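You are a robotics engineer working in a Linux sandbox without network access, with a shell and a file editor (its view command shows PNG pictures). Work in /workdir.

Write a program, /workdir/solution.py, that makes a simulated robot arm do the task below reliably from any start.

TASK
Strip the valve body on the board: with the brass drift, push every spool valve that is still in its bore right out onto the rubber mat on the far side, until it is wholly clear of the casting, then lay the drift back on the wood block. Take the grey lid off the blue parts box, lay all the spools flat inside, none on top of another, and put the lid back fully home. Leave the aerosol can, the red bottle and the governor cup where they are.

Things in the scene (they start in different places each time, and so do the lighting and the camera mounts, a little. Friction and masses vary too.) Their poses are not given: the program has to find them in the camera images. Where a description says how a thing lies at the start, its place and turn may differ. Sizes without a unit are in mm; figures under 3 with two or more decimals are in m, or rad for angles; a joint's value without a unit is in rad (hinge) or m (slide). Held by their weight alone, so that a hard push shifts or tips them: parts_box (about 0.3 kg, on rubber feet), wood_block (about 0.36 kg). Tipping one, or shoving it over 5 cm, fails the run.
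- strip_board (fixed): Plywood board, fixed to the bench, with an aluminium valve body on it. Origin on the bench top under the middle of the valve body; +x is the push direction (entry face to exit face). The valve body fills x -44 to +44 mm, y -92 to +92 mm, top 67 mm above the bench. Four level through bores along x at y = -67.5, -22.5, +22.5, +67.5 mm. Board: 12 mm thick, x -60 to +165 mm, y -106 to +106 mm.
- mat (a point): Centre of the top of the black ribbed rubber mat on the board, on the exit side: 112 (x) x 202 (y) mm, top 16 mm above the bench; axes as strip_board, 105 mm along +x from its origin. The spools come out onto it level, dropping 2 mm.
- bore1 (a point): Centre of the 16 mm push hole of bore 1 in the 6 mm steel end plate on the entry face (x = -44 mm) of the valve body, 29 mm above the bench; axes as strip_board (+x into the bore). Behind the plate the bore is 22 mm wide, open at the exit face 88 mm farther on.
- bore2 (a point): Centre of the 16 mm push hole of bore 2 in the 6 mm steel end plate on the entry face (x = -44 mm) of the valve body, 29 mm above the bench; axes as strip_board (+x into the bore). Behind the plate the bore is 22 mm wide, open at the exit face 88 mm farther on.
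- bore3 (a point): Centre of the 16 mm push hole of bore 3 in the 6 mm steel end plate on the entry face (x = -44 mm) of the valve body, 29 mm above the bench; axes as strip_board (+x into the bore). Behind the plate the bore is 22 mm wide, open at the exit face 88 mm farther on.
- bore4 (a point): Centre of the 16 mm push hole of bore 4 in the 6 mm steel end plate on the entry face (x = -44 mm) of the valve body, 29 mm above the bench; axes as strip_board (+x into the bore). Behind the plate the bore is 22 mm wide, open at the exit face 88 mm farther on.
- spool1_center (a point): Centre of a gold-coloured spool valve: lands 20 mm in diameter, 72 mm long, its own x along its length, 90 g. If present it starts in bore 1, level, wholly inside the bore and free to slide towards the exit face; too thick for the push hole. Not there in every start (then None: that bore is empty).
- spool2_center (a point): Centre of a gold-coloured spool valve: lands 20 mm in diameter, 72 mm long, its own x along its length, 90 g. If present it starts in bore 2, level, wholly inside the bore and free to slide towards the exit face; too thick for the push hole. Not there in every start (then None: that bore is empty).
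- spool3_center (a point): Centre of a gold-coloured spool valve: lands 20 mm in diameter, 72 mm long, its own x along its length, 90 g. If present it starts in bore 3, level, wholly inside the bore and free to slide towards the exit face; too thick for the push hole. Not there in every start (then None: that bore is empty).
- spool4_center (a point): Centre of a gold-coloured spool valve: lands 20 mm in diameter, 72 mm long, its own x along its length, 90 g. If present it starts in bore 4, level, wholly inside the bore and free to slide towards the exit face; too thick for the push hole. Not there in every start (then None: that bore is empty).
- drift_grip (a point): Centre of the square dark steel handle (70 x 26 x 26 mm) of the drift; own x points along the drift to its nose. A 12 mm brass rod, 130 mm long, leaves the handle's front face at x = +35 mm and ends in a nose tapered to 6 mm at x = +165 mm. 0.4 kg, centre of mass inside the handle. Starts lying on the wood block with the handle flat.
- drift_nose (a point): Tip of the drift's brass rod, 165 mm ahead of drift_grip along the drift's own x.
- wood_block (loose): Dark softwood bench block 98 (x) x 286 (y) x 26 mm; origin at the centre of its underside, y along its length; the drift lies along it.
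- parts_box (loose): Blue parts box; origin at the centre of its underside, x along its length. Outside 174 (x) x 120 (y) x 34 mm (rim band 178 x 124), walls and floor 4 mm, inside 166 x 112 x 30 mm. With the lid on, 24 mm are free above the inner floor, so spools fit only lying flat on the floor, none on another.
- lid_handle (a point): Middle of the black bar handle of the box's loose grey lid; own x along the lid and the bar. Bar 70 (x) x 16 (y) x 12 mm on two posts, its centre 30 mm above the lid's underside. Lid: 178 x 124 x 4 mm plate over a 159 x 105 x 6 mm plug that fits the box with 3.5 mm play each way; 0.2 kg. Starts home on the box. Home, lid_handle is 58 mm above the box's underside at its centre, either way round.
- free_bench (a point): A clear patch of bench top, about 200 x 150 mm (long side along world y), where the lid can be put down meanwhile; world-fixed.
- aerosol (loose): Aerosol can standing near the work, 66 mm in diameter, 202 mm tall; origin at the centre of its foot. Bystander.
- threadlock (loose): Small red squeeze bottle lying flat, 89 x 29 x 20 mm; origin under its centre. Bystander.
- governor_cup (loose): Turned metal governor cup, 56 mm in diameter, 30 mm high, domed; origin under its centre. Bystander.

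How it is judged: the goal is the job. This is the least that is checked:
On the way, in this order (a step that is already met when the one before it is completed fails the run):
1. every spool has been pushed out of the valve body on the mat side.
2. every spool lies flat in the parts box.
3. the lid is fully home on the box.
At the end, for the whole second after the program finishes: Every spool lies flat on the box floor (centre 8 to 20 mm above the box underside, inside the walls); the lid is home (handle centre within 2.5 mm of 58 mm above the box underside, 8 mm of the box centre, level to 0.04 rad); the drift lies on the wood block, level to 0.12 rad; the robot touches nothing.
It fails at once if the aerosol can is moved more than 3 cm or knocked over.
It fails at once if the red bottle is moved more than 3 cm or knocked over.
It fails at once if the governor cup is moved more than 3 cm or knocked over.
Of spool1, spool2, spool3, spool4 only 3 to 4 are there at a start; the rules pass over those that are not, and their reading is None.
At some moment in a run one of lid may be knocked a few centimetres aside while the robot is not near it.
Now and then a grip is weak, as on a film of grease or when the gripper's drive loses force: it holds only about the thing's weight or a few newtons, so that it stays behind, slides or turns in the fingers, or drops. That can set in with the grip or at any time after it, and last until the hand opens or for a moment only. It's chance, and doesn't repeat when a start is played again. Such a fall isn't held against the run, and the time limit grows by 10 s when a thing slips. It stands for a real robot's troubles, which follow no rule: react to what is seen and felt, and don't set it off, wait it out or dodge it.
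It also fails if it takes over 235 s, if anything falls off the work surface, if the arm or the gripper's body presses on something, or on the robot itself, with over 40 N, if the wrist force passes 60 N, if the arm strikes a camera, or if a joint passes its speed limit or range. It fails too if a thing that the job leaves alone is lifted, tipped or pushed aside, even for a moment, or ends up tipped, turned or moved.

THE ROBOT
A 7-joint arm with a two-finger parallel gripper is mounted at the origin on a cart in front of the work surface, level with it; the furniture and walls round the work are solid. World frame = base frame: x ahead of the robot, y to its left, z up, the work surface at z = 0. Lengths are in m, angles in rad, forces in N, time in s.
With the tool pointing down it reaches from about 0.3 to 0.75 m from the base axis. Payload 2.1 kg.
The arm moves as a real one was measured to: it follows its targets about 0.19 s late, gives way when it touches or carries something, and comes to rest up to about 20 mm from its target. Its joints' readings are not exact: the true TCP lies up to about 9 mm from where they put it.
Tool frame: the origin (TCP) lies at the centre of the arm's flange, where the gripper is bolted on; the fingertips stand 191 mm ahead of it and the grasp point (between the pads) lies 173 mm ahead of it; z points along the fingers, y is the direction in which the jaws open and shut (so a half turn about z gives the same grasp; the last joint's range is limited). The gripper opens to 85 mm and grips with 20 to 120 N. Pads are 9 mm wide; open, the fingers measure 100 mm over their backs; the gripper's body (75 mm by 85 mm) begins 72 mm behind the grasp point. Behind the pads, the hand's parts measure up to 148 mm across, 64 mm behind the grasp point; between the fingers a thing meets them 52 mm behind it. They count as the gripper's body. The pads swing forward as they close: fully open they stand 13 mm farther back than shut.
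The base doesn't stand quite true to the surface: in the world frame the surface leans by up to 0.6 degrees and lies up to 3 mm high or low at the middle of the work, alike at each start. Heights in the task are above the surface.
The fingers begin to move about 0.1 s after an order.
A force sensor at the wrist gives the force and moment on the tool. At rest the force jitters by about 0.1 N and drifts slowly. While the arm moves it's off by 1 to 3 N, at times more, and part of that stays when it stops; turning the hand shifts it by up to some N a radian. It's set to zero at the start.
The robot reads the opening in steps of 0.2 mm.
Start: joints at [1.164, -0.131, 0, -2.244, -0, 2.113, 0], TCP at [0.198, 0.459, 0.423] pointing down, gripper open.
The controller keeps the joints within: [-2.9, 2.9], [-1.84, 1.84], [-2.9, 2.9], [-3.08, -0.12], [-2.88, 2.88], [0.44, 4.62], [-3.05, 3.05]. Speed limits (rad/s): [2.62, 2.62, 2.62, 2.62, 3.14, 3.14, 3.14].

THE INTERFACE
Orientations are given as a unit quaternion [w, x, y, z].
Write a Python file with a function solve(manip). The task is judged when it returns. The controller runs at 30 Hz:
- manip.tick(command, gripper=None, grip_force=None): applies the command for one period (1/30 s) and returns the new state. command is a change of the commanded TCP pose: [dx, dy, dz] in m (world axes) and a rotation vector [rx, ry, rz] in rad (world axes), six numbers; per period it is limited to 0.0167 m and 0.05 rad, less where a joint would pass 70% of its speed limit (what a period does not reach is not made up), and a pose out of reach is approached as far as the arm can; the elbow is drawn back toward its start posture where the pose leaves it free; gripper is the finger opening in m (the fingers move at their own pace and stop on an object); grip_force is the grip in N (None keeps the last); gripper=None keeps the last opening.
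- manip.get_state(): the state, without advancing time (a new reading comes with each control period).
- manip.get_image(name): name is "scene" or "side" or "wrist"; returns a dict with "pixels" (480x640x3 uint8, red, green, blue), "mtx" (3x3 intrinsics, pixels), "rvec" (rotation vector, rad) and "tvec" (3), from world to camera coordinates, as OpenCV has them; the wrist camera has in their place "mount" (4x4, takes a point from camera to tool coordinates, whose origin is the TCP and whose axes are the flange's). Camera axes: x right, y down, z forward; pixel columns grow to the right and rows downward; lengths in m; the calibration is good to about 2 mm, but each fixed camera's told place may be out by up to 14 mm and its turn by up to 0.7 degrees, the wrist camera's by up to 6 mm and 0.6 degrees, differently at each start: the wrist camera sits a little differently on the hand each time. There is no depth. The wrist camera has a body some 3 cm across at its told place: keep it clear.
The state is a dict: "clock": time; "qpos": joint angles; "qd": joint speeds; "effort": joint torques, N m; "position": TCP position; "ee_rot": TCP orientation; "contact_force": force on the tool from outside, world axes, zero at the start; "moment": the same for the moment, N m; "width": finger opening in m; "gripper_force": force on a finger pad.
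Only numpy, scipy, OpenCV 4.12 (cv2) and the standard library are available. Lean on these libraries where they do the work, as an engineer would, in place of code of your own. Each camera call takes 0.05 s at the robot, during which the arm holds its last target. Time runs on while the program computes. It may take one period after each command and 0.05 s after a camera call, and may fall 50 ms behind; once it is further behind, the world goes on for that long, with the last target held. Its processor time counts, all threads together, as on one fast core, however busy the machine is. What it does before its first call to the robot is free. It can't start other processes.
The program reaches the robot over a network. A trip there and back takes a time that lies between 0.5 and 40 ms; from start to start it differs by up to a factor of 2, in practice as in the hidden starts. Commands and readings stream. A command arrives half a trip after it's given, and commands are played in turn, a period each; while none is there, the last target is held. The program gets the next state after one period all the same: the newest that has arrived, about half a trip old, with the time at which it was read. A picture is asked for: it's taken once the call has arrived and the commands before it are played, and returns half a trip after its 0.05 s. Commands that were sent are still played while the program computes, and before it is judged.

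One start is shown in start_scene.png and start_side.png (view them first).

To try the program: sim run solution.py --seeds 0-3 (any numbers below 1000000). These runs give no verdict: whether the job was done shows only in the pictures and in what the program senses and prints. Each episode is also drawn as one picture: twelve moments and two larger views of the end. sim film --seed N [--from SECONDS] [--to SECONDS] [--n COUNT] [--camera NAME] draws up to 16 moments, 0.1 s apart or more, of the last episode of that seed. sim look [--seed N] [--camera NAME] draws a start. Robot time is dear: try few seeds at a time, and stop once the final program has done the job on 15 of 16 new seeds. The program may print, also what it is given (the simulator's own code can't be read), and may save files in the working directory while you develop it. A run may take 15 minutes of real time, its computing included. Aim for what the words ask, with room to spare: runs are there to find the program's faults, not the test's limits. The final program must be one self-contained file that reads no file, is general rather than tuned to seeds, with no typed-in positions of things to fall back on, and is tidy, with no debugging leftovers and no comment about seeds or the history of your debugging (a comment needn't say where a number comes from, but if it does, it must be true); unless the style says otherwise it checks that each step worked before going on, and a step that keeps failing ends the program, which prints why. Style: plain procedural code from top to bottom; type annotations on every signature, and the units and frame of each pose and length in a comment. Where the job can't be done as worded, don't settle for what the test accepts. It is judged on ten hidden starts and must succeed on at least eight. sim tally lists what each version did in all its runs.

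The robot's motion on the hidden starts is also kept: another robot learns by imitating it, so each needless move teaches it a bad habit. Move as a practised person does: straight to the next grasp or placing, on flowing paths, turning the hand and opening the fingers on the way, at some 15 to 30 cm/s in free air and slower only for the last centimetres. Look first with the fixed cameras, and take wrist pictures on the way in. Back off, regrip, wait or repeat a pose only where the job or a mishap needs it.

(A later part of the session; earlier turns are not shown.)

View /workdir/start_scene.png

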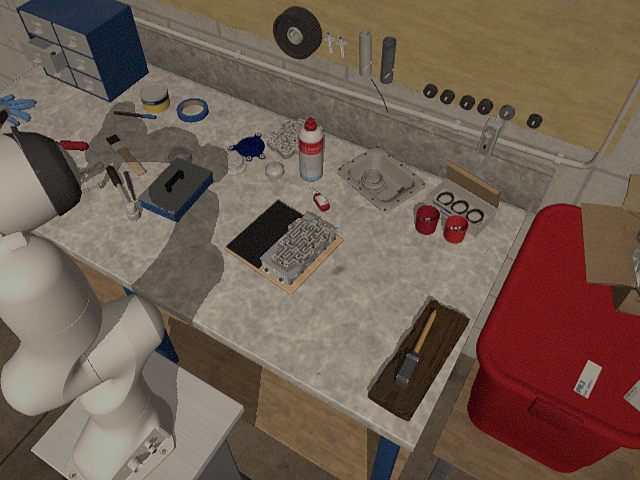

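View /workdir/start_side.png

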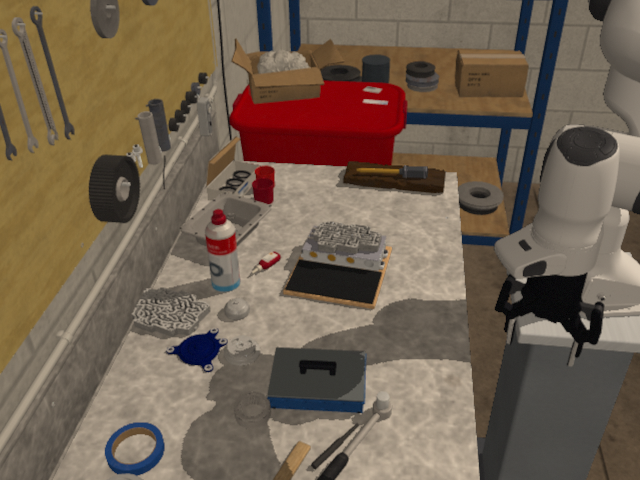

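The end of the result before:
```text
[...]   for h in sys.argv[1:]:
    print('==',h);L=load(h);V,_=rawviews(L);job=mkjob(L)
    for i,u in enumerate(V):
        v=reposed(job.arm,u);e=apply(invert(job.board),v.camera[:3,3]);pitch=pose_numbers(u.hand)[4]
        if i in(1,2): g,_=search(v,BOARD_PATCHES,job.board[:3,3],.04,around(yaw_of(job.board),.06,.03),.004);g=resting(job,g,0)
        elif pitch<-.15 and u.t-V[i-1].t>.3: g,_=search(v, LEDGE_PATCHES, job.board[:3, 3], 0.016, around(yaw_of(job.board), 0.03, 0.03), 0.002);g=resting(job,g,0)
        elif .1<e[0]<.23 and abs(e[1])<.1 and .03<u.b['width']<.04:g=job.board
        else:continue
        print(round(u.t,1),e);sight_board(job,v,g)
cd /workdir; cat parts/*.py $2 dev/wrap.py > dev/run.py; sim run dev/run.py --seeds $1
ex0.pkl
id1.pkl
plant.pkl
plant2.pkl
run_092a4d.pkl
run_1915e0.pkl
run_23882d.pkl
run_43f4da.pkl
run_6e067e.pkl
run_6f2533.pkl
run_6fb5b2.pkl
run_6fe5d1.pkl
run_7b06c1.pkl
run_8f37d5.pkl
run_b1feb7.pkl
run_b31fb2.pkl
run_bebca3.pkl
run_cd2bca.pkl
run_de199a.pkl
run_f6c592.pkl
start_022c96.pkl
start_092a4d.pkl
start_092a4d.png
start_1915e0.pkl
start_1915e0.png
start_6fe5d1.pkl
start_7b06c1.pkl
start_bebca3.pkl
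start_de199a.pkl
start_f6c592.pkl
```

```bash
cd /workdir && cat parts/e_job.py && sed -n 1,400p parts/d_arm.py
```

```bash
cd /workdir && cat parts/b_vision.py; grep -n "def ring_outline" -A22 parts/c_models.py; cat dev/wrap.py
```

```text


# ------------------------------------------------------------------------------ the scene
WORK_CENTRE = np.array([0.52, 0.0, 0.0])    # middle of the arm's reach on the bench, world, m
BORES = (-0.0675, -0.0225, 0.0225, 0.0675)  # y of the bores, board frame, m
ENTRY, EXIT, BORE_HEIGHT = -0.044, 0.044, 0.029     # faces' x and bores' z, board frame, m
NOSE = np.array([0.165, 0.0, 0.0])          # drift frame, m
ON_BLOCK, ON_BENCH = 0.039, 0.013           # heights of the lying drift's axis above the bench, m
LID_HOME, LID_ON_BENCH = 0.058, 0.030       # heights of the middle of the lid's bar above the bench, m
ON_MAT, ON_FLOOR = 0.026, 0.014             # heights of a spool's axis above the bench, m
PADS = make_pose(z=0.165)                   # the middle of the pads in the tool frame
PICTURE_NOISE = np.array([0.0004] * 3 + [0.0007] * 3)   # of one view's camera pose, m and rad
PICTURE_JITTER = 0.002                                  # of the moment it was taken, s
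TRIES = 5


@dataclass
class Job:
    arm: Arm
    first_views: dict   # each fixed camera's view of the start, uncorrected
    board: Array        # poses in the world, as last seen
    block: Array
    drift: Array
    box: Array
    lid: Array          # of the middle of its handle bar
    bores: list         # y (board frame, m) of the bores that still hold a spool
    spools: list        # poses (world) of the spools that lie on the mat
    spool_count: int
    certainty: Array    # information matrix of the calibration; see recalibrate
    board_as_seen: dict     # pose of the board in the world by each fixed camera's own account
    aim: Array = field(default_factory=lambda: np.zeros(2))     # felt error of the holes' y and z, m
    ring_rows: Optional[Array] = None   # pixel rows of the drift's rings when it was gripped


def around(yaw: float, spread: float, spacing: float) -> Array:
    """Headings (rad) up to `spread` either side of `yaw`."""
    return yaw + np.arange(-spread, spread + spacing / 2, spacing)


def find_board(view: View, centre: Array, reach: Any, yaws: Array) -> Array:
    """Pose of the board (world) in a fixed camera's view, within `reach` of `centre` (world, m)."""
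    board, _ = search(view, BOARD_PATCHES, centre, reach, yaws, 0.01)
    board, score = search(view, BOARD_PATCHES, board[:3, 3], 0.016, around(yaw_of(board), 0.12, 0.03), 0.004)
    if score < 0.5:
        raise StepFailed("a fixed camera does not see the board")
    return board


def filled_bores(side: View, board: Array) -> list[float]:
    """y (board frame, m) of the bores whose exit shows gold; `board` (world) as this view has it."""
    y, z = np.meshgrid(np.linspace(-0.009, 0.009, 9), np.linspace(-0.006, 0.014, 11))
    mouths = [np.dstack([np.full_like(y, EXIT), bore + y, BORE_HEIGHT + z]) for bore in BORES]
    warmth = [np.percentile(shade(colours_at(side, project(side, apply(board, mouth))), "warmth"), 70)
              for mouth in mouths]
    note("bores", np.round(warmth, 2))
    return [bore for bore, value in zip(BORES, warmth) if value > min(warmth) or value > 0.2]


def survey(manip: Any) -> Job:
    """Find everything roughly with the fixed cameras, before the arm moves."""
    scene, side = fixed_view(manip.get_image("scene")), fixed_view(manip.get_image("side"))
    mount = calibrate_mount(manip.get_image("wrist"))
    board = find_board(scene, WORK_CENTRE, (0.16, 0.25), around(0, np.pi, 0.25))
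    side_board = find_board(side, board[:3, 3], 0.08, around(yaw_of(board), 0, 1))
    block, block_score = search(scene, BLOCK_PATCHES, WORK_CENTRE, (0.16, 0.5), around(0, 1.5, 0.25), 0.012)
    block, _ = search(scene, BLOCK_PATCHES, block[:3, 3], 0.02, around(yaw_of(block), 0.16, 0.04), 0.005)
    drift, drift_score = search(scene, DRIFT_PATCHES, block[:3, 3] + [0, 0, ON_BLOCK], (0.13, 0.13),
                                around(0, np.pi, 0.1), 0.007)
    box, box_score = search(scene, BOX_PATCHES, WORK_CENTRE, (0.16, 0.5), around(0, 1.5, 0.2), 0.01)
    if block_score < 0.3 or drift_score < 0.6 or box_score < 0.6:
        raise StepFailed("the scene camera does not see the wood block, the drift and the box")
    bores = filled_bores(side, side_board)
    # How far each part of the calibration may be out at first; see recalibrate.
    doubt = np.r_[[0.009] * 6, 0.004, 0.004, 0.03, 0.03, 0.003, 0.006, 0.006, 0.1, 0.008]
    return Job(start_arm(manip, mount), {"scene": scene, "side": side}, board, block, drift, box,
               box @ make_pose(z=LID_HOME), bores, [], len(bores), np.diag(doubt ** -2.0),
               {"scene": board, "side": side_board})


def recalibrate(job: Job, view: View, errors: Callable[[Array, Array], Array]) -> None:
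    """Weigh a wrist view into the calibration: the offsets of joints 2 to 7 (rad), the camera's
    tilt about the pads (rad), the board's pose and the pictures' lag (s).  `errors` gives the
    view's disagreement, in standard deviations, with poses (world) of the camera and the board."""
    arm = job.arm
    root = np.linalg.cholesky(job.certainty).T
    onward = camera_pose(view, arm.offsets, arm.lag - PERIOD, arm.mount)
    speed = np.linalg.norm(onward[:3, 3] - view.camera[:3, 3]) / PERIOD
    noise = PICTURE_NOISE + np.repeat([PICTURE_JITTER * speed, 0], 3)
    noise[2] += 0.06 * max(speed - BRISK, 0)    # motion blur shrinks dark things: they seem farther

    def changed(change: Array) -> tuple[Array, float, Array, Array]:
        tilt = nudged(PADS, np.r_[0, 0, 0, change[6:8], 0]) @ invert(PADS)
        return (arm.offsets + np.r_[0, change[:6]], arm.lag + change[14], tilt @ arm.mount,
                nudged(job.board, change[8:14]))

    def misses(change: Array) -> Array:
        offsets, lag, mount, board = changed(change)
        camera = nudged(camera_pose(view, offsets, lag, mount), change[15:] * noise)
        return np.r_[errors(camera, board), root @ change[:15], change[15:]]

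    result = least_squares(misses, np.zeros(21), method="lm", ftol=1e-2, xtol=1e-2)
    before = fixed_error(job, "scene")
    arm.offsets, arm.lag, arm.mount, job.board = changed(result.x)
    job.block = make_pose(*fixed_error(job, "scene") - before) @ job.block
    job.certainty = np.linalg.inv(np.linalg.inv(result.jac.T @ result.jac)[:15, :15])
    note("  cal", round(result.cost, 1), arm.offsets, pose_numbers(job.board), round(arm.lag, 4))


def sight_board(job: Job, view: View, guess: Array) -> bool:
    """Calibrate on a wrist view of the board, which is near `guess` (world); whether it was
    found.  The board never moves, so its views from different places show the arm's errors."""
    seen, share = fit([view], guess, board_outline, [0.006] * 3 + [0.01, 0.01, 0.04], (11, 3, 2), 0.005)
    note("sight", round(share, 2), pose_numbers(invert(job.board) @ seen) * 1e3)
    if share < 0.6:
        return False
    match = find_edges(view, seen, board_outline, 2, 0.005)
    left = edge_gaps(view, seen, match)
    noise = 0.15 * np.sqrt(len(left))    # pixels; neighbouring edge points err alike
    recalibrate(job, view, lambda camera, board:
                (edge_gaps(replace(view, camera=camera), board, match) - left) / noise)
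    return True


def sight_height(job: Job, view: View, pose: Array, height: float) -> Array:
    """Calibrate on a thing that a wrist view shows at `pose` (world) and that is known to rest
    `height` (m) above the bench; gives its pose (world) afterwards."""
    in_camera = invert(view.camera) @ pose
    recalibrate(job, view, lambda camera, board:
                ((invert(board) @ camera @ in_camera)[2, 3] - height) / 0.001)
    return resting(job, reposed(job.arm, view).camera @ in_camera, height)


def fixed_error(job: Job, name: str) -> Array:
    """What must be added to a position (world, m) given by a fixed camera."""
    mat = [0.105, 0, 0]
    return apply(job.board, mat) - apply(job.board_as_seen[name], mat)


def corrected(job: Job, view: View, name: str) -> View:
    """A fixed camera's view, shifted so that it puts the board where the arm finds it."""
    return replace(view, camera=make_pose(*fixed_error(job, name)) @ view.camera)


def look(job: Job, name: str) -> View:
    """A new, corrected view from a fixed camera."""
    return corrected(job, fixed_view(job.arm.manip.get_image(name)), name)


def resting(job: Job, pose: Array, height: float) -> Array:
    """The pose (world) laid parallel to the bench, `height` (m) above it."""
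    on_board = invert(job.board) @ pose
    return job.board @ make_pose(*on_board[:2, 3], height, yaw_of(on_board))


def pass_over_board(job: Job, onward: Array) -> None:
    """Swing over the mat towards the goal `onward`, calibrating on the way."""
    arm, block = job.arm, job.block
    via = np.r_[apply(job.board, [0.09, 0, 0.20]), 0, 0, 0]
    first, second = np.linalg.norm(via[:3] - arm.goal[:3]), np.linalg.norm(onward[:3] - via[:3])
    via[3] = arm.goal[3] + (onward[3] - arm.goal[3]) * first / (first + second)
    move(arm, via, FAST)
    views = [wrist_view(arm)]
    move(arm, via + (onward - via) * min(0.13 / second, 1), FAST)
    views.append(wrist_view(arm))
    for view in views:
        move(arm, arm.goal + (onward - arm.goal) * 0.3, FAST)
        view = reposed(arm, view)
        guess, _ = search(view, BOARD_PATCHES, job.board[:3, 3], 0.04,
                          around(yaw_of(job.board), 0.06, 0.03), 0.004)
        if not sight_board(job, view, resting(job, guess, 0)):
            job.board = resting(job, guess, 0)
    shift = make_pose(*fixed_error(job, "scene"))
    job.block, job.drift = resting(job, shift @ block, 0), resting(job, shift @ job.drift, ON_BLOCK)
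    job.box, job.lid = resting(job, shift @ job.box, 0), resting(job, shift @ job.lid, LID_HOME)


# ------------------------------------------------------------------------------ handling

def emptied(arm: Arm) -> Callable[[], bool]:
    """A stop condition: the fingers have shut because the thing is gone."""
    return lambda: arm.state["width"] < 0.006


def loosened(arm: Arm) -> Callable[[], bool]:
    """A stop condition: the fingers have moved because the grip gives way or the thing shifts."""
    return lambda: abs(arm.state["width"] - arm.gripped) > 0.0007


def lower(arm: Arm, goal: Array, within: float) -> None:
    """Come down to `within` (m) of a goal, gently over the last stretch; stop early if the
    hand meets something or loses its load."""
    tare(arm)

    def stopped() -> bool:
        return felt(arm)[2] > arm.load + 7 or emptied(arm)()

    if not (move(arm, raised(goal, 0.02), BRISK, stopped) and move(arm, goal, GENTLE, stopped)
            and arrive(arm, within, stopped, 14) and hand_pose(arm)[2, 3] < goal[2] + 0.006):
        note("stopped", felt(arm), hand_pose(arm)[2, 3] - goal[2])
        halt(arm)


def grasp(arm: Arm, goal: Array, width: float, grip: float, weight: float) -> bool:
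    """Come down to a goal and close with `grip` (N) on a thing of some width (m) and weight
    (N); whether it is between the pads."""
    lower(arm, goal, 0.003)
    if hand_pose(arm)[2, 3] > goal[2] + 0.019:
        return False
    arm.grip = grip
    arm.gripped = fingers(arm, 0.0)
    held = abs(arm.gripped - width) < 0.007
    note("grasp", arm.state["width"], (hand_pose(arm)[:3, 3] - goal[:3]) * 1e3)
    arm.load = weight if held else 0.0
    return held


def release(arm: Arm, opening: float) -> None:
    """Open the fingers to `opening` (m)."""
    arm.load = 0.0
    fingers(arm, opening)


def set_down(arm: Arm, goal: Array, opening: float) -> bool:
    """Lower the load to a goal at which it just touches, and open to `opening` (m); False if
    it was lost on the way."""
    lower(arm, raised(goal, -0.001), 0.003)
    note("down", (hand_pose(arm)[:3, 3] - goal[:3]) * 1e3, felt(arm))
    if emptied(arm)():
        return False
    release(arm, opening)
    return True


def travel(arm: Arm, goal: Array, clear: float, until: Callable[[], bool] = never) -> bool:
    """Rise to at least the height `clear` (world, m), then head for a goal."""
    return ((arm.goal[2] >= clear or move(arm, raised(arm.goal, clear - arm.goal[2]), BRISK, until))
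            and move(arm, goal, FAST, until))


def either_way(pose: Array, yaw: float) -> Array:
    """Goal for a hand pose (world) or for its half turn, whichever the last joint reaches
    nearer to `yaw` (rad)."""
    options = [pose, pose @ make_pose(yaw=np.pi)]
    goals = [(goal_for(option), yaw_of(option)) for option in options]
    return min(goals, key=lambda pair: abs(pair[0][3] - yaw) + 50 * abs(wrap(pair[0][3] - pair[1])))[0]


def overview(arm: Arm, place: Array) -> View:
    """After a mishap: a wrist view from high above a place (world, m), with the hand open."""
    arm.load, arm.opening, arm.tip = 0.0, max(arm.opening, 0.04), np.zeros(3)
    move(arm, raised(arm.goal, max(0.13 - arm.goal[2], 0)), BRISK)
    arm.opening = 0.085
    reach = np.hypot(*place[:2])
    x, y = place[:2] * np.clip(reach, 0.33, 0.62) / reach
    move(arm, goal_for(make_pose(x, y, 0.27, arm.goal[3])), FAST)
    arrive(arm, 0.01)
    return wrist_view(arm)


# ------------------------------------------------------------------------------ the arm
PERIOD = 1 / 30
FLANGE = make_pose(z=0.173, pitch=np.pi)    # the tool frame in the hand frame, and the reverse
BLEND = np.hanning(13)[1:-1] / np.hanning(13).sum()     # rounds off the corners of a path
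FAST, BRISK, GENTLE = 0.27, 0.16, 0.05                  # m/s
TURN_RATE = 1.1                                         # rad/s
# Each joint's frame in the one before it, from its offset (m), rise (m) and twist (quarter turns).
LINKS = [make_pose(offset, roll=twist * np.pi / 2) @ make_pose(z=rise) for offset, rise, twist in (
    (0, 0.333, 0), (0, 0, -1), (0, 0.316, 1), (0.0825, 0, 1), (-0.0825, 0.384, -1), (0, 0, 1),
    (0.088, 0, 1))]
LAST_LINK = make_pose(z=0.107)                          # the tool frame in the last joint's
# The arm's springs, dampers and friction, fitted to its recorded response.
TOOL_STIFFNESS = np.diag([360.0] * 3 + [12.6] * 3)                      # N/m, N m/rad
JOINT_STIFFNESS = np.diag([21.0, 15.8, 26.3, 13.2, 18.4, 13.2, 5.3])    # N m/rad
TOOL_DAMPING = np.array([37.0] * 3 + [1.8] * 3)                         # N s/m, N m s/rad
JOINT_DAMPING = np.array([4.3, 4.1, 4.6, 2.9, 1.8, 1.3, 0.58])          # N m s/rad
JOINT_FRICTION = np.array([0.78, 0.85, 0.59, 0.70, 0.54, 0.38, 0.39])   # N m
UNBALANCED_WEIGHT = 1.7                                                 # N


@dataclass
class Arm:
    manip: Any
    state: dict
    mount: Array        # pose of the wrist camera in the tool frame
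    target: Array       # commanded pose of the tool frame in the world
    goal: Array         # the goal now being fed to the blend
    expected: Array     # the goal that the lagging hand should be passing now
    path: deque         # the last few goals, oldest first
    sent: deque         # the last few blended goals, oldest first
    times: deque        # the clock (s) after each of those
    forces: deque       # the last few wrist forces, world, N
    tare: Array         # wrist force taken as zero, world, N
    offsets: Array      # true joint angles less their readings, rad
    lead: Array         # the target's modelled lead over the hand, world, m and rad
    trim: Array         # the target's learnt lead over the hand, world, m and rad
    tip: Array          # the point that is kept on course, hand frame, m
    miss: Array         # what the tip is off its course by, world, m
    lag: float = 0.006      # how long before a wrist picture is read it is exposed, s
    load: float = 0.0       # weight in the hand, N
    opening: float = 0.085  # m
    grip: float = 60.0      # N
    gripped: float = 0.0    # opening at which the fingers last came to rest on a thing, m


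def joint_frames(joints: Array) -> Array:
    """Poses (world) of the seven joints and of the tool frame, at joint angles (rad)."""
    frames = [np.eye(4)]
    for link, cos, sin in zip(LINKS, np.cos(joints), np.sin(joints)):
        turn = [[cos, -sin, 0, 0], [sin, cos, 0, 0], [0, 0, 1, 0], [0, 0, 0, 1]]
        frames.append(frames[-1] @ link @ turn)
    return np.array(frames[1:] + [frames[-1] @ LAST_LINK])


def hand_pose(arm: Arm) -> Array:
    """Pose of the hand in the world."""
    return joint_frames(arm.state["qpos"] + arm.offsets)[-1] @ FLANGE


def turn_between(start: Array, end: Array) -> Array:
    """Rotation vector (world, rad) from one pose to another."""
    return Rotation.from_matrix(end[:3, :3] @ start[:3, :3].T).as_rotvec()


def start_arm(manip: Any, mount: Array) -> Arm:
    """The arm at rest where it stands; `mount` is the wrist camera's pose in the tool frame."""
    state = manip.get_state()
    tool = joint_frames(state["qpos"])[-1]
    goal = goal_for(tool @ FLANGE)
    return Arm(manip, state, mount, tool, goal, goal, path=deque([goal] * len(BLEND), len(BLEND)),
               sent=deque([goal] * 14, 14), times=deque(state["clock"] + np.arange(-13, 1) * PERIOD, 14),
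               forces=deque([np.zeros(3)], 8), tare=np.zeros(3), offsets=np.zeros(7),
               lead=np.zeros(6), trim=np.zeros(6), tip=np.zeros(3), miss=np.zeros(3))


def felt(arm: Arm) -> Array:
    """Force on the tool since the last tare (world, N)."""
    return np.median(list(arm.forces)[-3:], axis=0) - arm.tare


def tare(arm: Arm) -> None:
    """Take the present force as zero."""
    arm.tare = np.median(arm.forces, axis=0)


def needed_lead(arm: Arm, velocity: Array) -> Array:
    """How far the target must lead the TCP (world; m, rad), beyond a plain lag, to move the
    arm and its load at a velocity (world; m/s, rad/s)."""
    frames = joint_frames(arm.state["qpos"])
    axes, origins, tool = frames[:-1, :3, 2], frames[:-1, :3, 3], frames[-1]
    jacobian = np.vstack([np.cross(axes, tool[:3, 3] - origins).T, axes.T])
    speeds = np.linalg.pinv(jacobian) @ velocity
    weight = np.array([0, 0, arm.load + UNBALANCED_WEIGHT])
    wrench = TOOL_DAMPING * velocity + np.r_[weight, np.cross(tool[:3, 2] * FLANGE[2, 3], weight)]
    torques = (0.85 * JOINT_FRICTION * np.tanh(speeds / 0.015) + JOINT_DAMPING * speeds
               + jacobian.T @ wrench)
    stiffness = jacobian.T @ TOOL_STIFFNESS @ jacobian + JOINT_STIFFNESS
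    return jacobian @ (np.linalg.solve(stiffness, torques) - arm.offsets) - 0.16 * velocity


def step(arm: Arm) -> None:
    """One control period: blend the path, and make up for the arm's friction and sag."""
    arm.path.append(arm.goal)
    arm.sent.append(BLEND @ np.array(arm.path))
    hand, expected = hand_pose(arm), make_pose(*arm.expected)
    arm.miss = apply(expected, arm.tip) - apply(hand, arm.tip)
    error = np.r_[arm.miss, turn_between(hand, expected)]
    previous, wanted = (make_pose(*arm.sent[k]) @ FLANGE for k in (-2, -1))
    velocity = np.r_[wanted[:3, 3] - previous[:3, 3], turn_between(previous, wanted)] / PERIOD
    arm.lead += 0.14 * (needed_lead(arm, velocity + 6 * error) - arm.lead)
    if np.linalg.norm(velocity[:3]) < 0.11:
        arm.trim = np.clip(arm.trim + 0.7 * PERIOD * np.clip(error, -0.004, 0.004), -0.02, 0.02)
    ahead = arm.lead + arm.trim + 0.45 * error
    wanted[:3, 3] += ahead[:3] + 1.6 * (arm.sent[-1] - 2 * arm.sent[-2] + arm.sent[-3])[:3]
    wanted[:3, :3] = Rotation.from_rotvec(ahead[3:]).as_matrix() @ wanted[:3, :3]
    shift, turn = wanted[:3, 3] - arm.target[:3, 3], turn_between(arm.target, wanted)
    shift *= 0.0165 / max(np.linalg.norm(shift), 0.0165)
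    turn *= 0.049 / max(np.linalg.norm(turn), 0.049)
    arm.target[:3, 3] += shift
    arm.target[:3, :3] = Rotation.from_rotvec(turn).as_matrix() @ arm.target[:3, :3]
    arm.state = arm.manip.tick(np.r_[shift, turn], arm.opening, arm.grip)
    arm.forces.append(np.array(arm.state["contact_force"]))
    arm.times.append(arm.state["clock"])
    moments = arm.state["clock"] - np.array([0.126, 0.234, 0.342])
    arm.expected = np.array([np.interp(moments, arm.times, column).mean()
                             for column in np.array(arm.sent).T])


def never() -> bool:
    """The stop condition of a move that is always carried through."""
    return False


def move(arm: Arm, goal: Array, speed: float, until: Callable[[], bool] = never) -> bool:
    """Head straight for a goal at `speed` (m/s).  Returns while the hand is still some 0.4 s
    behind, so that the next move flows out of this one; False if `until` cut it short."""
    start = arm.goal
    seconds = max(np.linalg.norm(goal[:3] - start[:3]) / speed,
                  np.linalg.norm(goal[3:] - start[3:]) / TURN_RATE, PERIOD)
    for arm.goal in np.linspace(start, goal, int(np.ceil(seconds / PERIOD)) + 1)[1:]:
        step(arm)
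        if until():
            return False
    return True


def arrive(arm: Arm, within: float, until: Callable[[], bool] = never, patience: int = 24) -> bool:
    """Let the tip come `within` (m) of the last goal, for at most `patience` periods; False
    if `until` cut it short."""
    aim = apply(make_pose(*arm.goal), arm.tip)
    for _ in range(patience):
        if np.linalg.norm(aim - apply(hand_pose(arm), arm.tip)) < within:
            break
        step(arm)
        if until():
            return False
    return True


def come_over(arm: Arm, within: float) -> None:
    """Let the hand come `within` (m) of the vertical through the last goal."""
    for _ in range(12):
        if np.linalg.norm(hand_pose(arm)[:2, 3] - arm.goal[:2]) < within:
            break
        step(arm)


def halt(arm: Arm) -> None:
    """Drop the rest of the path and let the hand run out, but no lower than it is."""
    ahead = joint_frames(arm.state["qpos"] + 0.15 * arm.state["qd"] + arm.offsets)[-1] @ FLANGE
    ahead[2, 3] = max(ahead[2, 3], hand_pose(arm)[2, 3])
    arm.goal = arm.expected = goal_for(ahead, arm.goal[3])
    arm.path.extend([arm.goal] * len(arm.path))
    arm.sent.extend([arm.goal] * len(arm.sent))


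def fingers(arm: Arm, opening: float) -> float:
    """Move the fingers to `opening` (m) or onto a thing; gives the opening reached."""
    arm.opening = opening
    widths = []
    while len(widths) < 6 or (abs(widths[-1] - widths[-2]) > 0.0003 and len(widths) < 40):
        step(arm)
        widths.append(arm.state["width"])
    return widths[-1]


def goal_for(pose: Array, near_yaw: Optional[float] = None) -> Array:
    """A hand pose (world) as a goal, wound the way that the last joint allows, or the way
    nearest to `near_yaw` (rad)."""
    goal = pose_numbers(pose)
    middle = np.arctan2(goal[1], goal[0]) - np.pi
    if near_yaw is None:
        goal[3] = middle + np.clip(wrap(goal[3] - middle), -2.9, 2.9)
    else:
        goal[3] = near_yaw + wrap(goal[3] - near_yaw)
    return goal


def raised(goal: Array, height: float) -> Array:
    """The goal `height` (m) higher."""
    return goal + [0, 0, height, 0, 0, 0]


def wrist_view(arm: Arm) -> View:
    """A wrist picture, posed as at the moment it was taken, with the fingers blanked out."""
    before = arm.state
    image = arm.manip.get_image("wrist")
    after = arm.manip.get_state()
    share = 1 - 0.05 / max(after["clock"] - before["clock"], 0.05)
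    view = make_view(image, arm.mount)
    for side in (-1, 1):
        half = after["width"] / 2
        finger = [(-0.006, half, 0.191), (0.005, half, 0.133), (-0.011, half * 0.6, 0.100),
                  (-0.011, -0.001, 0.100), (0.02, -0.001, 0.100), (0.02, 0.12, 0.100),
                  (-0.016, 0.11, 0.120), (-0.016, half + 0.02, 0.150), (-0.008, half + 0.012, 0.191)]
        polygon = project(view, np.array(finger) * [1, side, 1])
        cv2.fillPoly(view.colours, [np.round(polygon).astype(np.int32)], (np.nan,) * 3)
    view.joints = before["qpos"] + share * (after["qpos"] - before["qpos"])
    view.rates = after["qd"]
    return reposed(arm, view)


def camera_pose(view: View, offsets: Array, lag: float, mount: Array) -> Array:
    """Pose (world) of the wrist camera for a view, under a calibration as in Arm."""
    return joint_frames(view.joints + offsets - lag * view.rates)[-1] @ mount


def reposed(arm: Arm, view: View) -> View:
    """A wrist view with the camera's pose (world) as the present calibration has it."""
    return replace(view, camera=camera_pose(view, arm.offsets, arm.lag, arm.mount))


def hand_in(arm: Arm, view: View) -> Array:
    """Pose of the hand in the world when a wrist picture was taken."""
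    return view.camera @ invert(arm.mount) @ FLANGE


def calibrate_mount(image: dict) -> Array:
    """Pose of the wrist camera in the tool frame, from where the open pads appear."""
    view = make_view(image, np.array(image["mount"]))
    tool, _ = search(view, PAD_PATCHES, np.zeros(3), 0.010, [0.0], 0.0005)
    tool, share = fit([view], tool, pad_outline, [0.003] * 3 + [0.004] * 3, (8, 3, 2), 0.001)
    if share < 0.6:
        raise StepFailed("the wrist camera does not see the finger pads")
    return invert(tool) @ view.camera
```

```text

# ------------------------------------------------------------------------------ pictures

@dataclass
class View:
    colours: Array      # red, green, blue, 1 for the lit bench top; NaN where the hand is
    mtx: Array          # intrinsics, pixels
    camera: Array       # pose of the camera in the world
    joints: Optional[Array] = None      # joint readings (rad) when a wrist picture was taken
    rates: Optional[Array] = None       # joint speeds at that moment, rad/s


def make_view(image: dict, camera: Array) -> View:
    """A view from a camera's picture and the camera's pose in the world."""
    sample = image["pixels"][::8, ::8].reshape(-1, 3)
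    level = sample.min(axis=1)
    white = np.median(sample[level >= np.percentile(level, 85)], axis=0)
    colours = cv2.transform(np.ascontiguousarray(image["pixels"], np.float32), np.diag(1 / white))
    return View(colours, np.array(image["mtx"]), camera)


def fixed_view(image: dict) -> View:
    """A view from a fixed camera's picture, at its told place."""
    from_world = np.eye(4)
    from_world[:3, :3] = cv2.Rodrigues(np.array(image["rvec"], float))[0]
    from_world[:3, 3] = np.ravel(image["tvec"])
    return make_view(image, invert(from_world))


def project(view: View, points: Array) -> Array:
    """Pixel (column, row) of world points (m)."""
    rays = (points - view.camera[:3, 3]) @ view.camera[:3, :3] @ view.mtx.T
    return rays[..., :2] / np.maximum(rays[..., 2:], 1e-3)


def colours_at(view: View, pixels: Array) -> Array:
    """Colours at a 2-D array of pixels; NaN outside the picture."""
    return cv2.remap(view.colours, pixels.astype(np.float32), None, cv2.INTER_LINEAR,
                     borderValue=(np.nan,) * 3)


def ramp(value: Array, zero: float, one: float) -> Array:
    """0 at `zero`, 1 at `one`, linear in between."""
    return np.clip((value - zero) / (one - zero), 0.0, 1.0)


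def shade(colours: Array, name: str) -> Array:
    """One named measure of colours.  The first few are linear, for placing edges; the rest
    are memberships from 0 to 1, for finding things."""
    red, green, blue = colours[..., 0], colours[..., 1], colours[..., 2]
    light = (red + green + blue) / 3
    if name == "darkness":
        return -light
    if name == "gloom":
        return np.log(0.45 / (light + 0.05)) / 2
    if name == "yellowness":
        return 2 * np.maximum(green - blue, -0.03)
    if name == "blueness":
        return 2 * (blue - red)
    warmth = (red - blue) / (red + blue + 0.1)
    if name == "warmth":
        return 2 * warmth
    if name == "contrast":
        return -light - 0.6 * ramp(warmth, -0.08, -0.35)
    if name == "black":
        return ramp(light, 0.6, 0.2) * ramp(np.abs(warmth), 0.2, 0.1)
    if name == "steel":
        return ramp(light, 0.8, 0.55) * ramp(np.abs(warmth), 0.13, 0.06)
    if name == "blue":
        return ramp(warmth, -0.08, -0.25)
    if name == "red":
        return ramp((red - green) / (red + green + 0.1), 0.25, 0.4)
    not_red = ramp((green - blue) / (np.abs(red - blue) + 0.02), 0.15, 0.3)
    if name == "wood":
        return ramp(warmth, 0.04, 0.14) * not_red
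    if name == "dark wood":
        return ramp(warmth, 0.03, 0.1) * ramp(light, 0.7, 0.5) * not_red
    if name == "gold":
        return ramp((green - blue) / (green + blue + 0.1), 0.06, 0.15) * not_red
    if name == "brass":
        return ramp(green - blue, 0.08, 0.25) * not_red
    raise KeyError(name)


def plan_view(view: View, centre: Array, half: Sequence[int], cell: float) -> Array:
    """Colours on the level plane through `centre` (world, m): rows along y, columns along x,
    `half` (x, y) cells of size `cell` (m) each way."""
    x, y = np.meshgrid(*(centre[k] + np.arange(-half[k], half[k] + 1) * cell for k in (0, 1)))
    return colours_at(view, project(view, np.dstack([x, y, np.full_like(x, centre[2])])))


def blanked(view: View, corners: Array) -> View:
    """The view without the part that is covered by a convex thing with these corners (world, m)."""
    colours = view.colours.copy()
    hull = cv2.convexHull(np.round(np.clip(project(view, corners), -5e3, 5e3)).astype(np.int32))
    cv2.fillConvexPoly(colours, hull, (np.nan,) * 3)
    return replace(view, colours=colours)


def along_sight(view: View, pose: Array, rise: float) -> Array:
    """The pose (world) slid along the line of sight until it is `rise` (m) higher."""
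    ray = pose[:3, 3] - view.camera[:3, 3]
    return make_pose(*ray * rise / ray[2]) @ pose


def cuboid(pose: Array, half: Sequence[float]) -> Array:
    """Corners (world, m) of a block about a pose (world), with half sizes in m."""
    return apply(pose, np.array(list(product((-1, 1), repeat=3))) * half)


# A patch is (shade, weight, x0, x1, y0, y1, z): a level rectangle in a thing's own frame (m)
# where that shade is expected (weight > 0) or not (weight < 0).
Patch = tuple[str, float, float, float, float, float, float]


def search(view: View, patches: Sequence[Patch], centre: Array, reach: Any,
           yaws: Sequence[float], cell: float) -> tuple[Array, float]:
    """Best level pose (world) of a pattern of patches within `reach` (m, one figure or x and y)
    of `centre` (world, m), and its score, the weighted sum of the patches' mean shades."""
    eye = view.camera[:3, 3]
    plane = centre + [0, 0, patches[0][6]]
    corners = np.array([[(x0, y0, z), (x1, y0, z), (x1, y1, z), (x0, y1, z)]
                        for _, _, x0, x1, y0, y1, z in patches])
    # Each rectangle is cast along the line of sight onto the plane of the first one.
    outlines = [apply(make_pose(*centre, yaw), corners) - eye for yaw in yaws]
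    outlines = [(eye + rays * (plane[2] - eye[2]) / rays[..., 2:] - plane)[..., :2] / cell
                for rays in outlines]
    size = int(np.abs(outlines).max()) + 2
    span = (np.ones(2) * reach / cell).astype(int)
    colours = plan_view(view, plane, span + size, cell)
    maps = {name: np.nan_to_num(shade(colours, name)).astype(np.float32)
            for name in {patch[0] for patch in patches}}
    best_score, best_pose = -np.inf, np.eye(4)
    for yaw, outline in zip(yaws, outlines):
        kernels = {name: np.zeros((2 * size + 1,) * 2, np.float32) for name in maps}
        for (name, weight, *_), polygon in zip(patches, outline):
            mask = np.zeros(kernels[name].shape, np.uint8)
            cv2.fillConvexPoly(mask, np.round((polygon + size) * 16).astype(np.int32), 1, shift=4)
            kernels[name] += mask * np.float32(weight / max(np.count_nonzero(mask), 1))
        scores = sum(cv2.matchTemplate(maps[name], kernels[name], cv2.TM_CCORR) for name in maps)
        _, score, _, cell_xy = cv2.minMaxLoc(scores)
        if score > best_score:
            x, y = centre[:2] + (np.array(cell_xy) - span) * cell
            best_score, best_pose = score, make_pose(x, y, centre[2], yaw)
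    return best_pose, best_score


# An edge is (shade, start, end, inward): a straight line in a thing's own frame (m), and the
# direction in which the shade is higher (for "contrast", either way).  An outline gives a
# thing's edges as they are seen from a point (m) in its own frame.
Edge = tuple[str, Sequence[float], Sequence[float], Sequence[float]]
Outline = Callable[[Array], list[Edge]]


def find_edges(view: View, pose: Array, outline: Outline, reach: int,
               spacing: float) -> tuple[Array, Array, Array, int]:
    """Look up to `reach` pixels across a thing's edges, every `spacing` (m) along them.
    Gives the edge points found (own frame, m), their pixels, the pixel normals, and the
    number of points looked for."""
    names, points, along, inward = [], [], [], []
    for name, start, end, side in outline(apply(invert(pose), view.camera[:3, 3])):
        run = np.subtract(end, start)
        count = max(2, int(np.linalg.norm(run) / spacing))
        names += [name] * count
        points.append(start + np.outer((np.arange(count) + 0.5) / count, run))
        along += [run / np.linalg.norm(run)] * count
        inward += [side] * count
    names, points = np.array(names), np.vstack(points)
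    pixels = project(view, apply(pose, points))
    tangents = project(view, apply(pose, points + 1e-3 * np.array(along))) - pixels
    tangents /= np.linalg.norm(tangents, axis=1, keepdims=True)
    normals = tangents[:, ::-1] * [1, -1]
    sides = project(view, apply(pose, points + 1e-3 * np.array(inward))) - pixels
    normals *= np.where(np.sum(normals * sides, axis=1, keepdims=True) < 0, -1, 1)
    offsets = np.arange(-reach - 2, reach + 3)
    across = pixels[:, None] + offsets[:, None] * normals[:, None]
    colours = np.mean([colours_at(view, across + shift * tangents[:, None])
                       for shift in (-1, 0, 1)], axis=0)
    profiles = np.zeros(colours.shape[:2])
    for name in set(names):
        # On a wide search a dark thing's edge is told from its neighbours' by its ratio.
        measure = "gloom" if name == "darkness" and reach > 3 else name
        profiles[names == name] = shade(colours[names == name], measure)
    visible = np.isfinite(profiles[:, reach:reach + 5]).all(axis=1)
    slopes = np.nan_to_num(profiles[:, 2:] - profiles[:, :-2])
    slopes[names == "contrast"] = np.abs(slopes[names == "contrast"])
    nearness = 1 - 0.5 * (offsets[2:-2] / reach) ** 2
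    peak = np.argmax(slopes[:, 1:-1] * nearness, axis=1) + 1
    before, top, after = (slopes[np.arange(len(peak)), peak + k] for k in (-1, 0, 1))
    found = visible & (top > 0.035) & (top >= before) & (top >= after)
    shift = offsets[peak + 1] + (after - before) / np.maximum(4 * top - 2 * (before + after), 1e-6)
    return (points[found], (pixels + shift[:, None] * normals)[found], normals[found],
            int(visible.sum()))


def nudged(pose: Array, change: Array) -> Array:
    """The pose shifted (m) and turned (rotation vector, rad) in its own frame."""
    step = np.eye(4)
    step[:3, :3] = cv2.Rodrigues(change[3:])[0]
    step[:3, 3] = change[:3]
    return pose @ step


def edge_gaps(view: View, pose: Array, match: tuple) -> Array:
    """How far (pixels) a thing at `pose` (world) would lie from the edges found for it."""
    points, pixels, normals, _ = match
    return np.sum((project(view, apply(pose, points)) - pixels) * normals, axis=1)


def softened(gaps: Array, scale: float) -> Array:
    """Gaps (pixels) shrunk beyond `scale`, so that stray edges carry little weight."""
    return np.sign(gaps) * scale * np.sqrt(np.log1p((gaps / scale) ** 2))


def fit(views: Sequence[View], guess: Array, outline: Outline, doubt: Sequence[float],
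        reaches: Sequence[int] = (8, 3, 3), spacing: float = 0.003) -> tuple[Array, float]:
    """Pose (world) that lays an outline on the edges in the views, and the share of the
    outline that is matched.  `doubt` is how far the guess may be out along (m) and about
    (rad) its own axes."""
    doubt, change, share = np.array(doubt), np.zeros(6), 0.0
    for reach in reaches:
        matches = [find_edges(view, nudged(guess, change * doubt), outline, reach, spacing)
                   for view in views]
        if sum(len(match[0]) for match in matches) < 8:
            return guess, 0.0

        def misses(trial: Array) -> Array:
            pose = nudged(guess, trial * doubt)
            gaps = [edge_gaps(view, pose, match) for view, match in zip(views, matches)]
            return np.r_[softened(np.concatenate(gaps), reach / 5), trial]

        result = least_squares(misses, change, method="lm", ftol=1e-3, xtol=1e-3, max_nfev=60)
        change = result.x
        close = np.abs(result.fun[:-6]) < softened(1.2, reach / 5)
        share = close.sum() / sum(match[3] for match in matches)
    return nudged(guess, change * doubt), float(share)

92:def ring_outline(_eye: Array) -> list[Edge]:
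93-    """The four bright rings on the drift's handle, in the drift's frame (m)."""
94-    sides = [(ring + side * 0.0008, side) for ring in (-0.029, -0.025, 0.025, 0.029) for side in (-1, 1)]
95-    return 2 * [("darkness", (x, -0.008, 0.013), (x, 0.008, 0.013), (side, 0, 0)) for x, side in sides]
96-
97-
98-def drift_outline(eye: Array) -> list[Edge]:
99-    """The drift's rod and rings, in its own frame (m)."""
100-    return rod_outline(eye) + ring_outline(eye)
101-
102-
103-def rectangle(name: str, x0: float, x1: float, y0: float, y1: float, z: float,
104-              sign: int = 1, corner: float = 0.004) -> list[Edge]:
105-    """The sides of a level rectangle (own frame, m) short of its corners; the shade is higher
106-    inside it, or outside it if `sign` is -1."""
107-    return [(name, (x0, y0 + corner, z), (x0, y1 - corner, z), (sign, 0, 0)),
108-            (name, (x1, y0 + corner, z), (x1, y1 - corner, z), (-sign, 0, 0)),
109-            (name, (x0 + corner, y0, z), (x1 - corner, y0, z), (0, sign, 0)),
110-            (name, (x0 + corner, y1, z), (x1 - corner, y1, z), (0, -sign, 0))]
111-
112-
113-def slab(eye: Array, x0: float, x1: float, y0: float, y1: float, top: float, foot: float) -> list[Edge]:
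114-    """The outline of a dark slab (own frame, m): the foot of the sides that face `eye`, the top

import pickle as _pk, hashlib as _h, traceback as _tb, sys as _sys
_solve=solve
LOG={'ticks':[],'ims':[],'notes':[]}
def note(*a): LOG['notes'].append(a);print(round(LOG['ticks'][-1][0]['clock'],1) if LOG['ticks'] else 0,*a)
class _M:
    def __init__(s,m): s.m=m
    def get_state(s): return s.m.get_state()
    def tick(s,c,g=None,f=None):
        arm=_sys._getframe(1).f_locals.get('arm')
        if 'HOOK' in globals(): g,f=HOOK(arm,g,f)
        st=s.m.tick(c,g,f)
        LOG['ticks'].append((st,arm.expected.copy(),arm.miss.copy(),arm.trim.copy(),arm.tare.copy(),arm.goal.copy(),arm.offsets.copy()));LOG['mount']=arm.mount;LOG['lag']=arm.lag;LOG['offsets']=arm.offsets
        return st
    def get_image(s,n):
        b=s.m.get_state();im=s.m.get_image(n);LOG['ims'].append((n,im,b,s.m.get_state()));return im
def solve(manip):
    np.set_printoptions(precision=4,suppress=True,linewidth=170)
    try: _solve(_M(manip))
    except Exception: print(_tb.format_exc())
    h=_h.md5(np.array([i for i in LOG['ims'] if i[0]=='scene'][0][1]['tvec']).tobytes()).hexdigest()[:6]
    _pk.dump(LOG,open(f'data/run_{h}.pkl','wb'));print('log',h)
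```

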